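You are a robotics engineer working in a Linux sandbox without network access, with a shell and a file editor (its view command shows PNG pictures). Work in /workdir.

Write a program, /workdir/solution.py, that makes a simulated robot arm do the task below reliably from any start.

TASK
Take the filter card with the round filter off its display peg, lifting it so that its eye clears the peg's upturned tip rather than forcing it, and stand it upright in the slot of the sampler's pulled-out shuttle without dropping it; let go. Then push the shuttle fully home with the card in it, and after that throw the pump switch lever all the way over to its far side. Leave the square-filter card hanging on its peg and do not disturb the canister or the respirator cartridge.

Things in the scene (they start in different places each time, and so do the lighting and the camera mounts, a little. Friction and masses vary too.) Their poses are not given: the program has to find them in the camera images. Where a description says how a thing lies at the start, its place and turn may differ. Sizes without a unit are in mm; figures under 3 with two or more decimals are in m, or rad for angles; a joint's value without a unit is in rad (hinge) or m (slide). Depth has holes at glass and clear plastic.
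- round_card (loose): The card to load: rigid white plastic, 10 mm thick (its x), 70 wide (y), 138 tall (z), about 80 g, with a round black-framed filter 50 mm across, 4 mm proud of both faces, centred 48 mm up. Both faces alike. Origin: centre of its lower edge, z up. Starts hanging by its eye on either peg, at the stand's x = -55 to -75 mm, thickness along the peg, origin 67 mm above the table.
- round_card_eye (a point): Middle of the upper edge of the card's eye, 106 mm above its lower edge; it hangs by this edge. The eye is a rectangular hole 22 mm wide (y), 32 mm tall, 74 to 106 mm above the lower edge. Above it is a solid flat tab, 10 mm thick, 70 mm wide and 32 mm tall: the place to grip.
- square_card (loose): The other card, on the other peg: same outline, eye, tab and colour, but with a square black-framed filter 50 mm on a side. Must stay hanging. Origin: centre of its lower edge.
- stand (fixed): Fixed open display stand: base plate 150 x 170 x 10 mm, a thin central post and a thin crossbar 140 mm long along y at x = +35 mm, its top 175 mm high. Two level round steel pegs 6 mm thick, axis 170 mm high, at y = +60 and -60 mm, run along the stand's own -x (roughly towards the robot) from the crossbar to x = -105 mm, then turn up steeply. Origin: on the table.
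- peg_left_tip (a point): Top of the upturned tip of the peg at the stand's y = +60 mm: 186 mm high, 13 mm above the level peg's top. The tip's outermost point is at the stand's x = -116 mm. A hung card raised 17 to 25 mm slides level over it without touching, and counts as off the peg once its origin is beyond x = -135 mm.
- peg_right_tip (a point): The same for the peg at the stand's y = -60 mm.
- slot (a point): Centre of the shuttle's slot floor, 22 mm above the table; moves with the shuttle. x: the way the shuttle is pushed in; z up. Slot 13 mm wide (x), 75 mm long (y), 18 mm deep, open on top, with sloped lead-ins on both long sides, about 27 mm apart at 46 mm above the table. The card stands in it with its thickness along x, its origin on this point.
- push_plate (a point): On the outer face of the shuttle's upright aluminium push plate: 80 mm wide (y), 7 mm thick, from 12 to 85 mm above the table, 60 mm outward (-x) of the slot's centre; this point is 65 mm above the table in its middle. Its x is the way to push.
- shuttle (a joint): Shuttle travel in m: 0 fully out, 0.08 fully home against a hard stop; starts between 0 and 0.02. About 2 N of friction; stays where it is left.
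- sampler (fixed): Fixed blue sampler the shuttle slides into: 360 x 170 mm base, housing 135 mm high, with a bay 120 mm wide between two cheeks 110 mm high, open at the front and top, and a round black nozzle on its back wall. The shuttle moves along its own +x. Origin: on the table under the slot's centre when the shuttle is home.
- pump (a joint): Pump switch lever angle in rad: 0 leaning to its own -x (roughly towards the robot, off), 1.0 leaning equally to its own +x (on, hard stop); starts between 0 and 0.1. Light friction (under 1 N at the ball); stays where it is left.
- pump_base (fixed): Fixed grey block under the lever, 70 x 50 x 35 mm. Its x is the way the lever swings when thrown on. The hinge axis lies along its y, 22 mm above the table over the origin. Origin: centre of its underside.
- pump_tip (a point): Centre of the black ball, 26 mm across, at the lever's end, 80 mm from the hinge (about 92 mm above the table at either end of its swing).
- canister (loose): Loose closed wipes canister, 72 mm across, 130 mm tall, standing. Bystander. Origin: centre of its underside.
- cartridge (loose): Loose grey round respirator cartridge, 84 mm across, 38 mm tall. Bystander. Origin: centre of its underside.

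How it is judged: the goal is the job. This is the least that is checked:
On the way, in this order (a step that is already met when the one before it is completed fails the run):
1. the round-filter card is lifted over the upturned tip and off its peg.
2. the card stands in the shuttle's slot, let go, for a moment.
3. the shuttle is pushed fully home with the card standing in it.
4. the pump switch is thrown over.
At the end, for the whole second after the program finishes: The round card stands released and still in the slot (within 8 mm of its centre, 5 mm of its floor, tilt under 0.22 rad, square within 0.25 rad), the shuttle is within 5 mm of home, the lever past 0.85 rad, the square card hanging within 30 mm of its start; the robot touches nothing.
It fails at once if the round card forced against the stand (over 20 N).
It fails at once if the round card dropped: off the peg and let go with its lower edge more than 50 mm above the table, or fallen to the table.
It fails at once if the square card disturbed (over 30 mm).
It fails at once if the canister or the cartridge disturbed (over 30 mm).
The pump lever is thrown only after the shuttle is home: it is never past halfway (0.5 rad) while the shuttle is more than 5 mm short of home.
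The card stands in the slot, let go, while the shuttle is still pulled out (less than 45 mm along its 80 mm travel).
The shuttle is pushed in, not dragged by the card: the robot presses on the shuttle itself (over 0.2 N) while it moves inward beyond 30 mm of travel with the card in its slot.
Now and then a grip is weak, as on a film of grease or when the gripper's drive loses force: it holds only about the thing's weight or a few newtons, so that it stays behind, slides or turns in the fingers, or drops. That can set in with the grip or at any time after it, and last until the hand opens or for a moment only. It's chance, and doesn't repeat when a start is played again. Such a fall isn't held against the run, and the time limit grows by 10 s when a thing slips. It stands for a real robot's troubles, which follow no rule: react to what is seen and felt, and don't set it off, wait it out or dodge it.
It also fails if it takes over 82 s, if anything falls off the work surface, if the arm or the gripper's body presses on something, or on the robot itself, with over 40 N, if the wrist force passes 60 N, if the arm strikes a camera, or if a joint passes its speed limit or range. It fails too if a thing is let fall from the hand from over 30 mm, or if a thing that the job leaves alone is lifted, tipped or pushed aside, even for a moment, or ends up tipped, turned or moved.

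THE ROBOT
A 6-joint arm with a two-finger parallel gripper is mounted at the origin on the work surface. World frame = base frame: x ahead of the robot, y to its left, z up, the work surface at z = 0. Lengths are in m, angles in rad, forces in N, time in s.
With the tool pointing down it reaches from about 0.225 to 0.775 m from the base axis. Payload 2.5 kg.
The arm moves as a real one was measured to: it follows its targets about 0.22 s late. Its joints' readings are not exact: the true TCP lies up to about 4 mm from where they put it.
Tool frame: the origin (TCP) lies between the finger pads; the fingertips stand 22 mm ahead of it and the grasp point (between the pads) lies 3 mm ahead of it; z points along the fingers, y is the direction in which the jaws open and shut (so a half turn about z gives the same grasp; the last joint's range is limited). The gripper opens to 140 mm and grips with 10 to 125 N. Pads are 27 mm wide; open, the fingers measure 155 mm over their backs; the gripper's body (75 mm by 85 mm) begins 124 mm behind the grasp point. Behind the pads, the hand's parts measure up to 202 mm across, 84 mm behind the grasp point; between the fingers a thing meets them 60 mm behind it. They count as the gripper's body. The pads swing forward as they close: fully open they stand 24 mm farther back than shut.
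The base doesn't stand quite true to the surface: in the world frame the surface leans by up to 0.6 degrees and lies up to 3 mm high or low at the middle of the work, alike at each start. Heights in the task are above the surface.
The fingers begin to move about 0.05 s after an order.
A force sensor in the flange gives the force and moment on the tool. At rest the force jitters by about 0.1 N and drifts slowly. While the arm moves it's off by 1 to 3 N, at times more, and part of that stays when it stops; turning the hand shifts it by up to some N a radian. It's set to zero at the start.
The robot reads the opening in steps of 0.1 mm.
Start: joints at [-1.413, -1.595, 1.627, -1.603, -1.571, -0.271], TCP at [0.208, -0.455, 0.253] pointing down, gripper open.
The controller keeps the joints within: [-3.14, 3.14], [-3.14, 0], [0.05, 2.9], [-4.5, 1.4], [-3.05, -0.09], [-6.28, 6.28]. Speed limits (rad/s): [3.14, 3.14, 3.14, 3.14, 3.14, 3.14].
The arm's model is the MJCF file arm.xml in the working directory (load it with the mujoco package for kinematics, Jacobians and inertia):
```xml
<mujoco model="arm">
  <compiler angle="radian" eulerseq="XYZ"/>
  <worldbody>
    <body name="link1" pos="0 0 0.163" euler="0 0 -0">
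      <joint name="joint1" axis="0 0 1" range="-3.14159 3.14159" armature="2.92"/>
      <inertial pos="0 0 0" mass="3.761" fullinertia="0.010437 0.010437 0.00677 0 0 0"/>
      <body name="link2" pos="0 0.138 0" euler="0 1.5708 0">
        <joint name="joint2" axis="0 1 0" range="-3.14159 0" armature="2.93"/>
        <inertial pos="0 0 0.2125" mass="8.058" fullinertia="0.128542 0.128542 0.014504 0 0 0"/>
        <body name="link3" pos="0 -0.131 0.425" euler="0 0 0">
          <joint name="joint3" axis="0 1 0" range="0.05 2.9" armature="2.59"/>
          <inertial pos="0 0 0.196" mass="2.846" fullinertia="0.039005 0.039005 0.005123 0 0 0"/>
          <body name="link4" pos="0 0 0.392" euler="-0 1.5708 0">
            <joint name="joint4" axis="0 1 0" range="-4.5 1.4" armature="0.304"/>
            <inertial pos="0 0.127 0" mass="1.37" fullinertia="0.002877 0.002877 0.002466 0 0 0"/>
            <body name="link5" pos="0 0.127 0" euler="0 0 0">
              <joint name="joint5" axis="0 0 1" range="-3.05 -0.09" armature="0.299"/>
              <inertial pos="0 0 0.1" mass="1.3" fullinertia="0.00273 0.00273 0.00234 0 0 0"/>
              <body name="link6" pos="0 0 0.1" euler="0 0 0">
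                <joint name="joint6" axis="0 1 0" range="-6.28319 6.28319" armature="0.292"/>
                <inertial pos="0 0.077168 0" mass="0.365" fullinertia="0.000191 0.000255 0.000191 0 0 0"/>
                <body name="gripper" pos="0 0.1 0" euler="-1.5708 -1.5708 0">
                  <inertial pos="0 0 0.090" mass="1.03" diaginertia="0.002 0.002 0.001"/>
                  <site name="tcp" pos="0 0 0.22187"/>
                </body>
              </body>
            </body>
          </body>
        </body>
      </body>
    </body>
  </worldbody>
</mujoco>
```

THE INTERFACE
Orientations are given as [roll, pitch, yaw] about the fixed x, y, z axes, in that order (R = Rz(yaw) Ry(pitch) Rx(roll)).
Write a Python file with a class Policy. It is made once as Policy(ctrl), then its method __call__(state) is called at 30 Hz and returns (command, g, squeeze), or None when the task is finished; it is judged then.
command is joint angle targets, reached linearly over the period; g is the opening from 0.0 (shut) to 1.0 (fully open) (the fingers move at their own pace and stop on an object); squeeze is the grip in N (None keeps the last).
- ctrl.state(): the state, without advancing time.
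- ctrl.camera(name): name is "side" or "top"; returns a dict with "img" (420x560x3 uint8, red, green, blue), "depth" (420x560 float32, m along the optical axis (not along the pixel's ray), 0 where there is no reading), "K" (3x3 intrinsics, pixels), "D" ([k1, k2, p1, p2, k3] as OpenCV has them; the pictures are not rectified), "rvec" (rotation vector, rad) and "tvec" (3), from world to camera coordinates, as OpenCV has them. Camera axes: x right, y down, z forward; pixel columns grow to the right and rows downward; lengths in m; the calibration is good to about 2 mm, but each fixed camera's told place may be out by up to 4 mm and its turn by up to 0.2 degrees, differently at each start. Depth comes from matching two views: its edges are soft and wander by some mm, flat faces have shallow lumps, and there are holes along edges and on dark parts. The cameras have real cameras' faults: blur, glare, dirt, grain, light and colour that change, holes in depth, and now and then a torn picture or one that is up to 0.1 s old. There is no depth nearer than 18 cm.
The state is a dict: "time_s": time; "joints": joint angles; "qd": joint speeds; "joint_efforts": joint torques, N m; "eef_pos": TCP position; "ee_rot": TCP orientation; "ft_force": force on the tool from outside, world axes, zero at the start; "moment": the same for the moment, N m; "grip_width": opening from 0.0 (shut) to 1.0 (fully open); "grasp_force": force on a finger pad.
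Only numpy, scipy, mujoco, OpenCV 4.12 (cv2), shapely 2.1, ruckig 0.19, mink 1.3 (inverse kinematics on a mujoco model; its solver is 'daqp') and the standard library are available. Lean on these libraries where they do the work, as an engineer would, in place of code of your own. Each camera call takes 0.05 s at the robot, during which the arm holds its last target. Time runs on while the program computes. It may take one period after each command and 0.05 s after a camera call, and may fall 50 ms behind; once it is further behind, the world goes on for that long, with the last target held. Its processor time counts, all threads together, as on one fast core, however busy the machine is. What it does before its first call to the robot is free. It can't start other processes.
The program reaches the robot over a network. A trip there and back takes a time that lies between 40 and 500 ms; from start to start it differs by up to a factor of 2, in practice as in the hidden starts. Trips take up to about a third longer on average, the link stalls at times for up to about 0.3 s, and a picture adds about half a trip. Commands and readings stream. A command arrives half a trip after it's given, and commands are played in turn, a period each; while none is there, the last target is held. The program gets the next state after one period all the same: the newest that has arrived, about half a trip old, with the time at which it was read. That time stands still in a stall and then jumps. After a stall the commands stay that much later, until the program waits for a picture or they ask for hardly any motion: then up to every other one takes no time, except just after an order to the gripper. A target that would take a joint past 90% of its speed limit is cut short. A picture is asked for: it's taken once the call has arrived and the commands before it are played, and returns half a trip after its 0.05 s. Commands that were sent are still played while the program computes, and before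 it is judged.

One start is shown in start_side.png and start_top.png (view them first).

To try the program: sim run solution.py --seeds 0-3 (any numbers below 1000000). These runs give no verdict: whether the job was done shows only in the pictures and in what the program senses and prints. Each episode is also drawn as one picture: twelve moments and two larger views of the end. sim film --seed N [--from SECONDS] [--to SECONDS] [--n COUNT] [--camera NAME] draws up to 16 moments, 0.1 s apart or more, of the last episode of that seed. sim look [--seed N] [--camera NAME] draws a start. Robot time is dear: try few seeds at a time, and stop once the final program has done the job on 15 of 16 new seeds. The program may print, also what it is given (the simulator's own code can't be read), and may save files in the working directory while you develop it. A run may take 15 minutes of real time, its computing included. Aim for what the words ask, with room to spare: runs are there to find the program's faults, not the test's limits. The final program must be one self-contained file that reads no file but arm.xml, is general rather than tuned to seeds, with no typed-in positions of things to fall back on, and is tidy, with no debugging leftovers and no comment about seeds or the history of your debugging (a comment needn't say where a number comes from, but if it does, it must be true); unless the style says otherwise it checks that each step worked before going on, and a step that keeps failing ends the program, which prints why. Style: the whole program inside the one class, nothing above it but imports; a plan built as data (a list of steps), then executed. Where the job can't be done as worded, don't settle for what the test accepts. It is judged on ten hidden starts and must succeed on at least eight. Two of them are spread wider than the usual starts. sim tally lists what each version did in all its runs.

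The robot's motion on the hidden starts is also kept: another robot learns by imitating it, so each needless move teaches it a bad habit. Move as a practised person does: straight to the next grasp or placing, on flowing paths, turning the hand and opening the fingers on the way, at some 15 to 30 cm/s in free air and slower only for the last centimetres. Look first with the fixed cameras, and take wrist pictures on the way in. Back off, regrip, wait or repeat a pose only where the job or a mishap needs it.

View /workdir/start_side.png

View /workdir/start_top.png

```bash
cd /workdir; ls -la; cat arm.xml | head -5; sim --help; sim run --help; sim look --help; sim film --help; nproc; python -V
```

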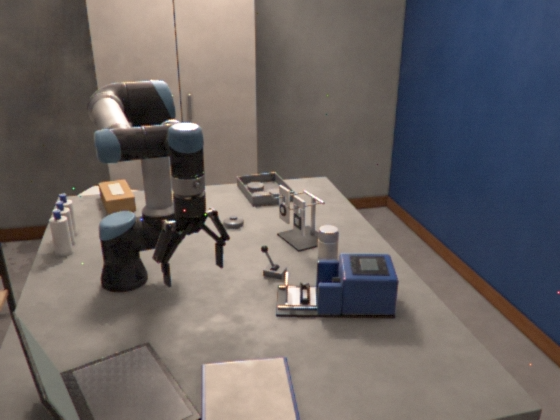

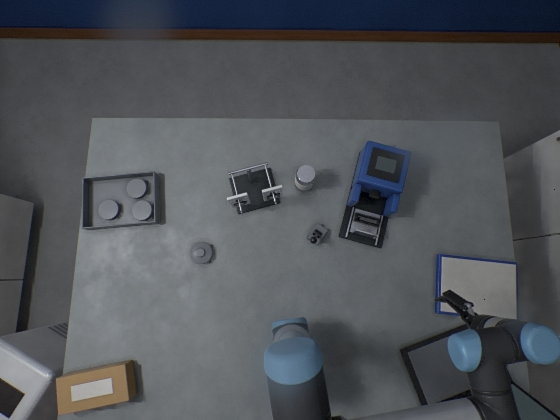

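```text
total 564
drwxr-xr-x  3 agent agent   4096 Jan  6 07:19 .
drwxr-xr-x 23 root  root    4096 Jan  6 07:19 ..
-rw-r--r--  1 agent agent   1910 Jan  1  1970 arm.xml
drwxr-xr-x  2 agent agent   4096 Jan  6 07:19 pics
-rw-r--r--  1 agent agent 296306 Jan  1  1970 start_side.png
-rw-r--r--  1 agent agent 260020 Jan  1  1970 start_top.png
<mujoco model="arm">
  <compiler angle="radian" eulerseq="XYZ"/>
  <worldbody>
    <body name="link1" pos="0 0 0.163" euler="0 0 -0">
      <joint name="joint1" axis="0 0 1" range="-3.14159 3.14159" armature="2.92"/>
usage: sim [-h] {run,look,film,tally} ...

positional arguments:
  {run,look,film,tally}

options:
  -h, --help            show this help message and exit
usage: sim run [-h] [--seeds SEEDS] [--film] program

positional arguments:
  program

options:
  -h, --help     show this help message and exit
  --seeds SEEDS
  --film
usage: sim look [-h] [--seed SEED] [--camera CAMERA]

options:
  -h, --help       show this help message and exit
  --seed SEED
  --camera CAMERA
usage: sim film [-h] [--seed SEED] [--from START] [--to STOP] [--n N]
                [--camera CAMERA]

options:
  -h, --help       show this help message and exit
  --seed SEED
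  --from START
  --to STOP
  --n N
  --camera CAMERA
4
Python 3.13.15
```

```bash
cd /workdir; mkdir -p data; cat > grab.py <<'E'
import numpy as np, pickle, time, os
class Policy:
    def __init__(s, ctrl):
        s.c=ctrl
        out={'st':ctrl.state(),'top':[],'side':[]}
        print(out['st'])
        for i in range(4):
            for n in ('top','side'):
                out[n].append(ctrl.camera(n)); print(n, ctrl.state()['time_s'])
        k=len(os.listdir('data'))
        pickle.dump(out,open(f'data/g{k}.pkl','wb'))
        for n in ('top','side'):
            print({a:b for a,b in out[n][0].items() if a not in('img','depth')})
    def __call__(s,st):
        return None
E
sim run grab.py --seeds 0-1; ls data pics; sim tally
```

```text
seed 0: ran (2.81 s)
  peaks (forces smoothed over 0.04 s; joint_speed as a share of its limit): {'wrist_N': 0.03, 'joint_speed': 0.0}
  printed:
    {'time_s': 0.0, 'joints': array([-1.4133  , -1.5945  ,  1.6272  , -1.6035  , -1.5708  , -0.271308]), 'qd': array([ 0.00081484, -0.00026194, -0.00084807, -0.00082381, -0.00078648,
           -0.00011778]), 'joint_efforts': array([ 9.20671652e-02, -2.30735424e+01, -2.36743548e+01, -2.63431726e+00,
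           -1.96827488e-02,  7.63587771e-03]), 'eef_pos': array([ 0.20789595, -0.45473913,  0.25319886]), 'ee_rot': array([ 3.14158813e+00, -2.55445470e-06, -1.14199200e+00]), 'ft_force': array([0., 0., 0.]), 'moment': array([-4.09593247e-05, -5.76310784e-04,  3.48616387e-04]), 'grasp_force': 0.0, 'grip_width': 1.0002142857142857}
    top 0.1333
    side 0.3667
    top 0.55
    side 0.7167
    top 0.9167
    side 1.0917
    top 1.2667
    side 1.45
    {'K': array([[342.5275 ,   0.     , 281.66125],
           [  0.     , 342.1425 , 211.5825 ],
           [  0.     ,   0.     ,   1.     ]]), 'D': array([-0.05175,  0.06278,  0.00049,  0.00097, -0.02126]), 'rvec': array([ 2.08465307, -2.13065803,  0.24163082]), 'tvec': array([0.04892832, 0.60228168, 1.21861004])}
    {'K': array([[528.03333333,   0.        , 295.25      ],
           [  0.        , 528.03333333, 222.68333333],
           [  0.        ,   0.        ,   1.        ]]), 'D': array([-0.0103,  0.    ,  0.    ,  0.    ,  0.    ]), 'rvec': array([ 1.98088985, -0.25051277,  0.18345022]), 'tvec': array([-0.56468534,  0.18943862,  1.74488133])}
seed 1: ran (2.43 s)
  peaks (forces smoothed over 0.04 s; joint_speed as a share of its limit): {'wrist_N': 0.03, 'joint_speed': 0.0}
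  printed:
    {'time_s': 0.0, 'joints': array([-1.4133  , -1.5945  ,  1.6272  , -1.6035  , -1.5708  , -0.271296]), 'qd': array([-4.69646154e-05,  3.45573731e-04, -6.64263943e-04, -3.57002516e-04,
            1.61166984e-03,  9.69622963e-04]), 'joint_efforts': array([ 9.61972191e-02, -2.30985168e+01, -2.36649286e+01, -2.63148887e+00,
            1.36308649e-03,  1.77533801e-02]), 'eef_pos': array([ 0.20789595, -0.45473913,  0.25319886]), 'ee_rot': array([ 3.14158813e+00, -2.55450898e-06, -1.14200400e+00]), 'ft_force': array([0., 0., 0.]), 'moment': array([0.00667977, 0.00445292, 0.00251701]), 'grasp_force': 0.0, 'grip_width': 1.0002142857142857}
    top 0.1083
    side 0.2583
    top 0.4083
    side 0.55
    top 0.6917
    side 0.8417
    top 0.975
    side 1.1083
    {'K': array([[342.5275 ,   0.     , 281.66125],
           [  0.     , 342.1425 , 211.5825 ],
           [  0.     ,   0.     ,   1.     ]]), 'D': array([-0.05175,  0.06278,  0.00049,  0.00097, -0.02126]), 'rvec': array([ 2.06108824, -2.14184073,  0.24383024]), 'tvec': array([0.07185762, 0.59992638, 1.23962348])}
    {'K': array([[528.03333333,   0.        , 295.25      ],
           [  0.        , 528.03333333, 222.68333333],
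           [  0.        ,   0.        ,   1.        ]]), 'D': array([-0.0103,  0.    ,  0.    ,  0.    ,  0.    ]), 'rvec': array([ 1.98367433, -0.28834082,  0.15756262]), 'tvec': array([-0.55127774,  0.21325515,  1.74023596])}
2 run
data:
g0.pkl
g1.pkl

pics:
version 1, grab.py: 2 runs, on seeds 0-1; peak wrist force 0 N, highest fall 0 mm, largest shift of a thing to be left alone 0 mm
The program as it stands hasn't run.
```

```bash
cd /workdir; sed -i 's/range(4)/range(6)/; s/^        print(out.*//; s/; print(n, ctrl.*//; /for n in (.top.,.side.):$/{N;/print/d}' grab.py; cat grab.py; sim run grab.py --seeds 2-11 | tail -8; ls data pics
cat > v.py <<'E'
import pickle,cv2,numpy as np
def load(k): return pickle.load(open(f'data/g{k}.pkl','rb'))
def cloud(c,depth=None):
    d=c['depth'] if depth is None else depth
    v,u=np.mgrid[:420,:560]
    n=cv2.undistortPoints(np.stack([u,v],-1).reshape(-1,1,2).astype(np.float64),c['K'],c['D']).reshape(420,560,2)
    P=np.dstack([n*d[...,None],d]); R=cv2.Rodrigues(c['rvec'])[0]
    return (P-c['tvec'])@R
E
python - <<'E'
from v import *
T=[];S=[]
for k in range(12):
    g=load(k)
    T.append(g['top'][0]['img'][100:320,130:450]); S.append(g['side'][0]['img'][150:370,170:490])
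for n,L in(('T',T),('S',S)):
    im=np.vstack([np.hstack(L[i:i+3]) for i in range(0,12,3)])
    cv2.imwrite(f'pics/{n}.png',cv2.resize(im,None,fx=1.8,fy=1.8,interpolation=cv2.INTER_CUBIC)[...,::-1])
g=load(0)
for n in('top','side'):
    c=g[n][0];R=cv2.Rodrigues(c['rvec'])[0];print(-R.T@c['tvec'])
E
```

View /workdir/pics/T.png

View /workdir/pics/S.png

```text
import numpy as np, pickle, time, os
class Policy:
    def __init__(s, ctrl):
        s.c=ctrl
        out={'st':ctrl.state(),'top':[],'side':[]}

        for i in range(6):
        k=len(os.listdir('data'))
        pickle.dump(out,open(f'data/g{k}.pkl','wb'))
    def __call__(s,st):
        return None
  peaks (forces smoothed over 0.04 s; joint_speed as a share of its limit): {'wrist_N': 0.0, 'joint_speed': 0.0}
  printed:
    Traceback (most recent call last):
      File "/workdir/grab.py", line 8
        k=len(os.listdir('data'))
        ^
    IndentationError: expected an indented block after 'for' statement on line 7
10 run
data:
g0.pkl
g1.pkl

pics:
Traceback (most recent call last):
  File "<stdin>", line 4, in <module>
  File "/workdir/v.py", line 2, in load
    def load(k): return pickle.load(open(f'data/g{k}.pkl','rb'))
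                                    ~~~~^^^^^^^^^^^^^^^^^^^^^^^
FileNotFoundError: [Errno 2] No such file or directory: 'data/g2.pkl'
```

```text
The path /workdir/pics/T.png does not exist. Please provide a valid path.
```

```text
The path /workdir/pics/S.png does not exist. Please provide a valid path.
```

```bash
cd /workdir; cat > grab.py <<'E'
import numpy as np, pickle, os
class Policy:
    def __init__(s, ctrl):
        out={'st':ctrl.state(),'top':[],'side':[]}
        for i in range(5):
            for n in ('top','side'):
                out[n].append(ctrl.camera(n))
        k=len(os.listdir('data'))
        pickle.dump(out,open(f'data/g{k}.pkl','wb'))
    def __call__(s,st):
        return None
E
python -m py_compile grab.py && sim run grab.py --seeds 2-11 | grep seed
python - <<'E'
from v import *
T=[];S=[]
for k in range(12):
    g=load(k)
    T.append(g['top'][0]['img'][100:320,130:450]); S.append(g['side'][0]['img'][150:370,170:490])
for n,L in(('T',T),('S',S)):
    im=np.vstack([np.hstack(L[i:i+3]) for i in range(0,12,3)])
    cv2.imwrite(f'pics/{n}.png',cv2.resize(im,None,fx=1.8,fy=1.8,interpolation=cv2.INTER_CUBIC)[...,::-1])
g=load(0)
for n in('top','side'):
    c=g[n][0];R=cv2.Rodrigues(c['rvec'])[0];print(-R.T@c['tvec'])
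E
```

View /workdir/pics/T.png

View /workdir/pics/S.png

```text
seed 2: ran (2.67 s)
seed 3: ran (2.86 s)
seed 4: ran (2.79 s)
seed 5: ran (3.16 s)
seed 6: ran (2.78 s)
seed 7: ran (2.95 s)
seed 8: ran (3.15 s)
seed 9: ran (2.84 s)
seed 10: ran (3.27 s)
seed 11: ran (3.06 s)
[0.32153118 0.04816206 1.32077468]
[ 0.14109697 -1.6058653   0.89479364]
```

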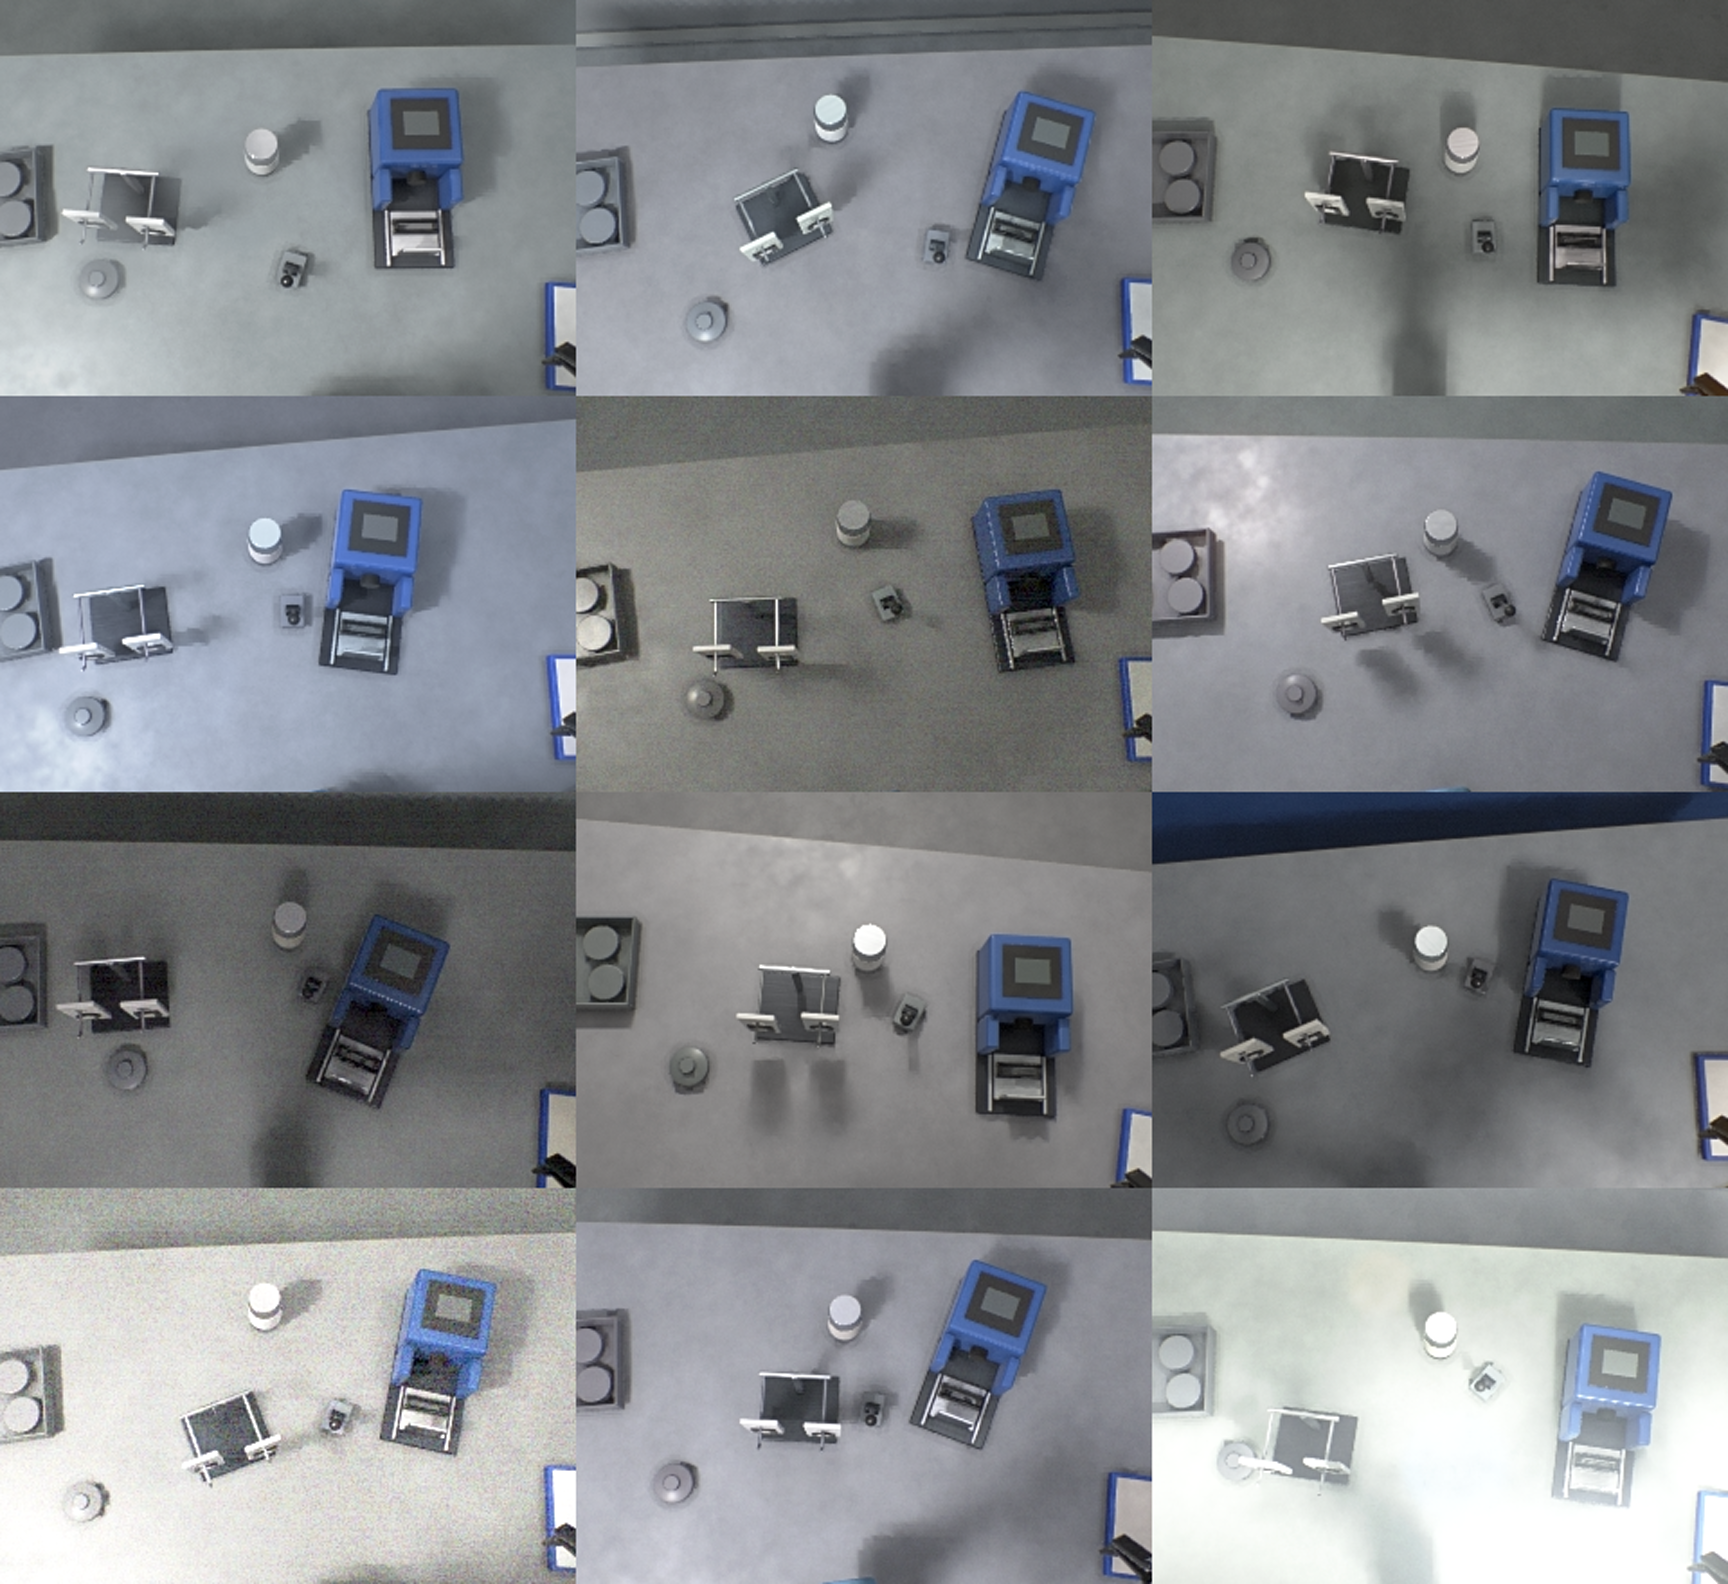

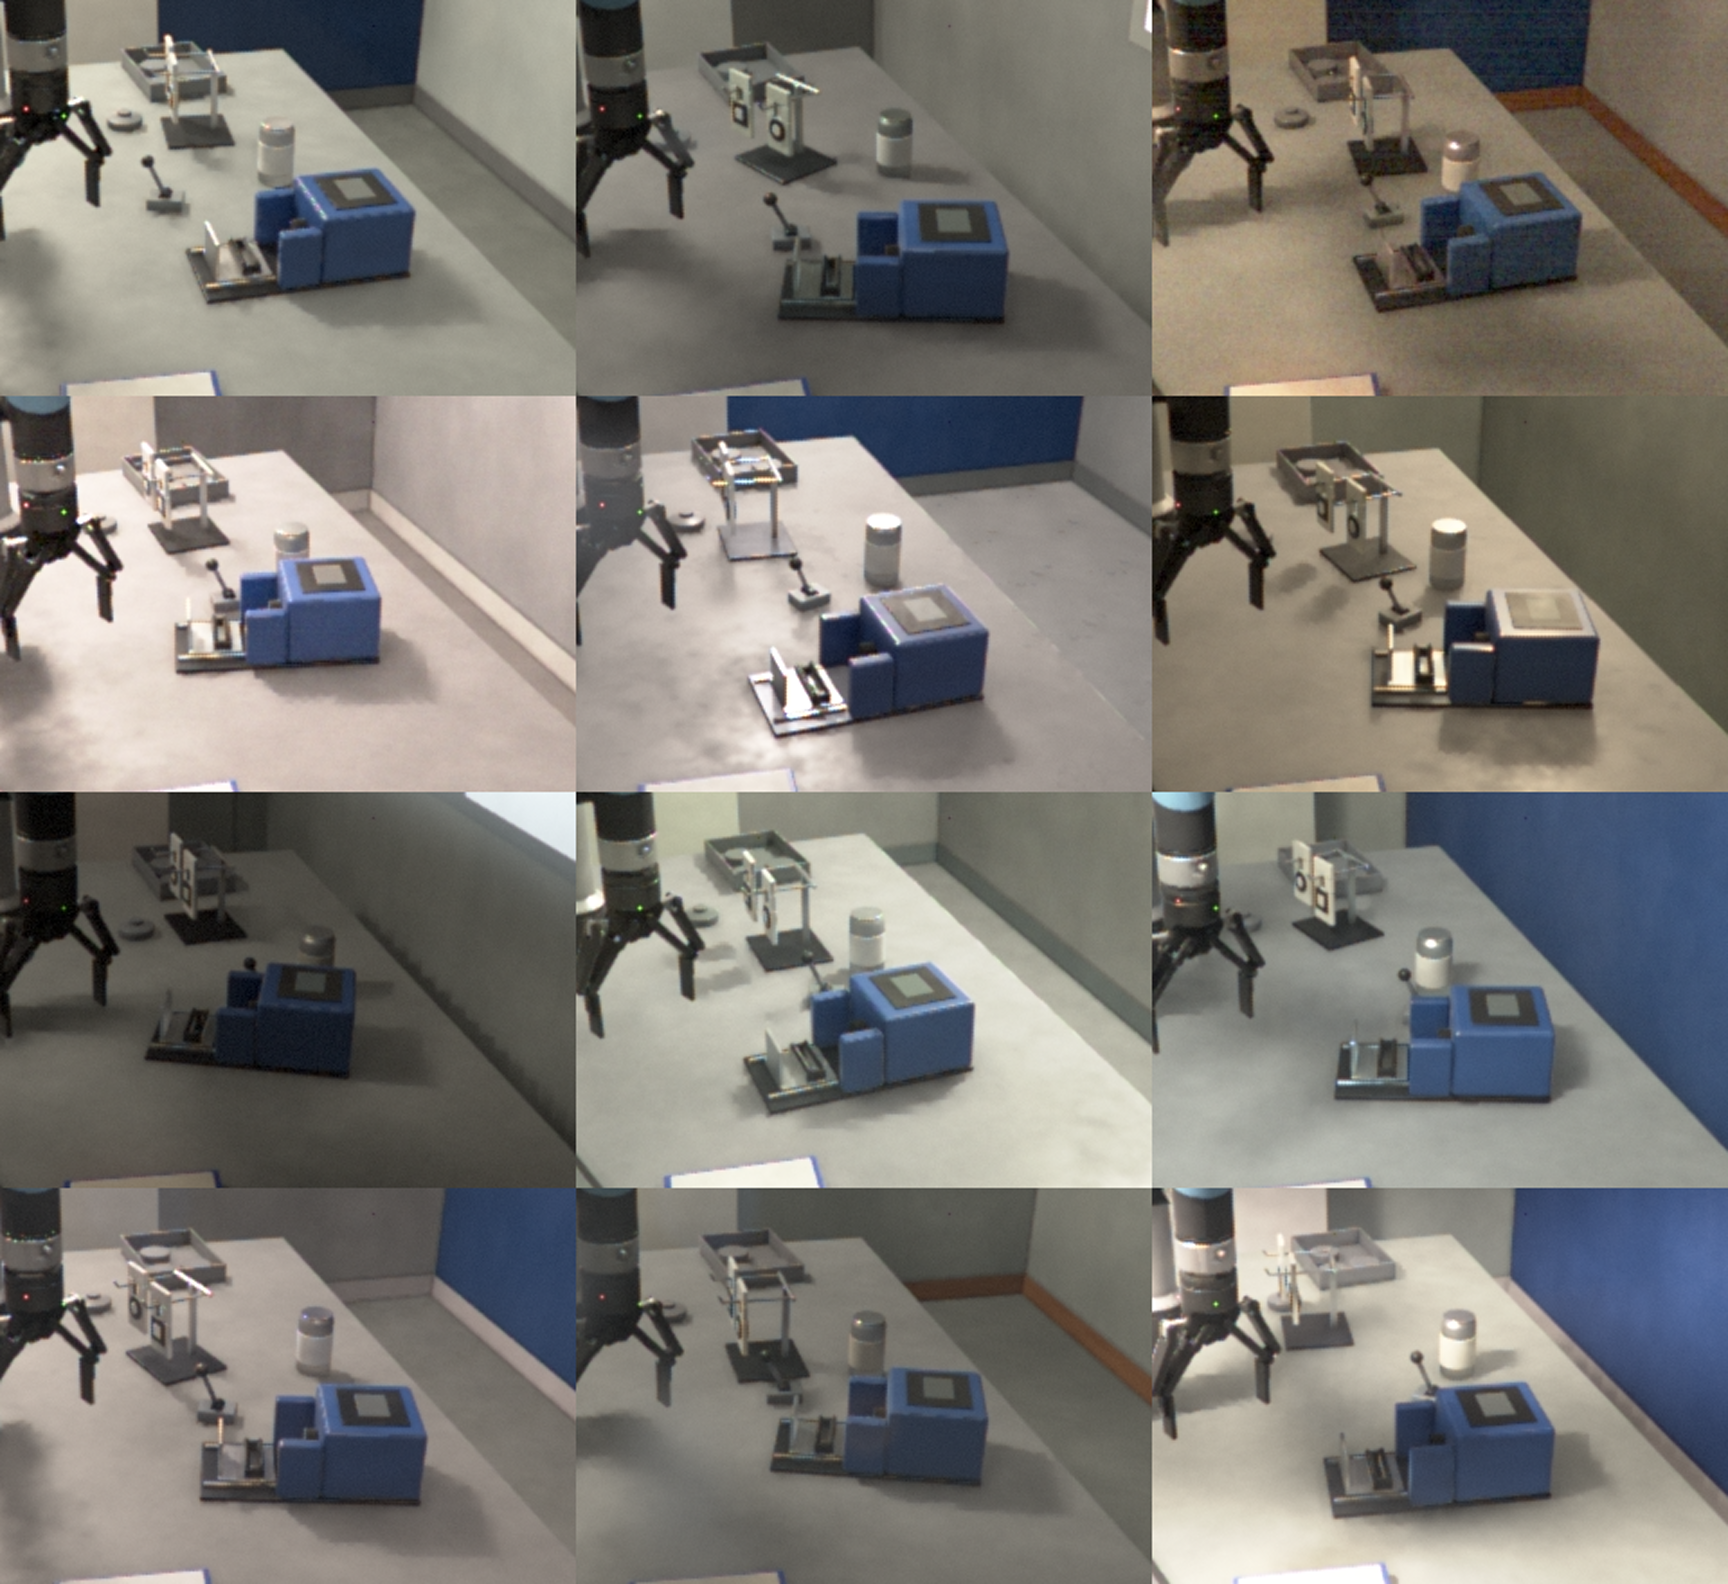

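```bash
cd /workdir; python - <<'E'
from v import *
T=[];S=[];H=[];HS=[]
for k in range(12):
    g=load(k)
    c=g['top'][0]
    D=np.stack([x['depth'] for x in g['top']]); m=(D>0).sum(0); d=D.sum(0)/np.maximum(m,1)
    P=cloud(c,d)
    z=np.where(m>0,P[...,2],np.nan)
    sel=(z>0.15)&(z<.23)&(P[...,0]>.3)&(P[...,1]>0)&(P[...,1]<.5)&(P[...,0]<.8)
    cen=np.median(P[sel],0) if sel.sum() else np.array([.55,.2,.15]); print(k,sel.sum(),cen)
    cen[2]=.13
    for n,L,LH in(('top',T,H),('side',S,HS)):
        c=g[n][0]
        D=np.stack([x['depth'] for x in g[n]]); m=(D>0).sum(0); d=D.sum(0)/np.maximum(m,1)
        z=cloud(c,d)[...,2]
        u,v=cv2.projectPoints(cen[None],c['rvec'],c['tvec'],c['K'],c['D'])[0].ravel().astype(int)
        im=np.mean([x['img'] for x in g[n]],0)[v-35:v+35,u-40:u+40]
        im=(im-im.min())/(im.max()-im.min())*255
        L.append(im.astype(np.uint8)[...,::-1])
        h=cv2.applyColorMap(np.clip((z+.02)/.24*255,0,255).astype(np.uint8),cv2.COLORMAP_TURBO);h[m==0]=0
        LH.append(h[v-35:v+35,u-40:u+40])
for n,L in(('T',T),('S',S),('H',H),('HS',HS)):
    im=np.vstack([np.hstack(L[i:i+4]) for i in range(0,12,4)])
    cv2.imwrite(f'pics/{n}.png',cv2.resize(im,None,fx=6,fy=6,interpolation=cv2.INTER_NEAREST if n[0]=='H' else cv2.INTER_CUBIC))
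E
```

View /workdir/pics/T.png

View /workdir/pics/S.png

View /workdir/pics/H.png

```text
0 287 [0.55372647 0.32885261 0.17366887]
1 244 [0.54399682 0.19991938 0.17582293]
2 235 [0.56454159 0.16431682 0.17703332]
3 287 [0.50887356 0.35858898 0.1749681 ]
4 254 [0.498719   0.24072974 0.17113618]
5 274 [0.54479939 0.19173836 0.17777918]
6 269 [0.55205978 0.36553647 0.17341943]
7 297 [0.51301681 0.17013817 0.17357752]
8 338 [0.52171049 0.35825729 0.173766  ]
9 254 [0.47074165 0.15971568 0.17536889]
10 263 [0.48563371 0.1419732  0.17116281]
11 210 [0.41641659 0.3064962  0.17437093]
```

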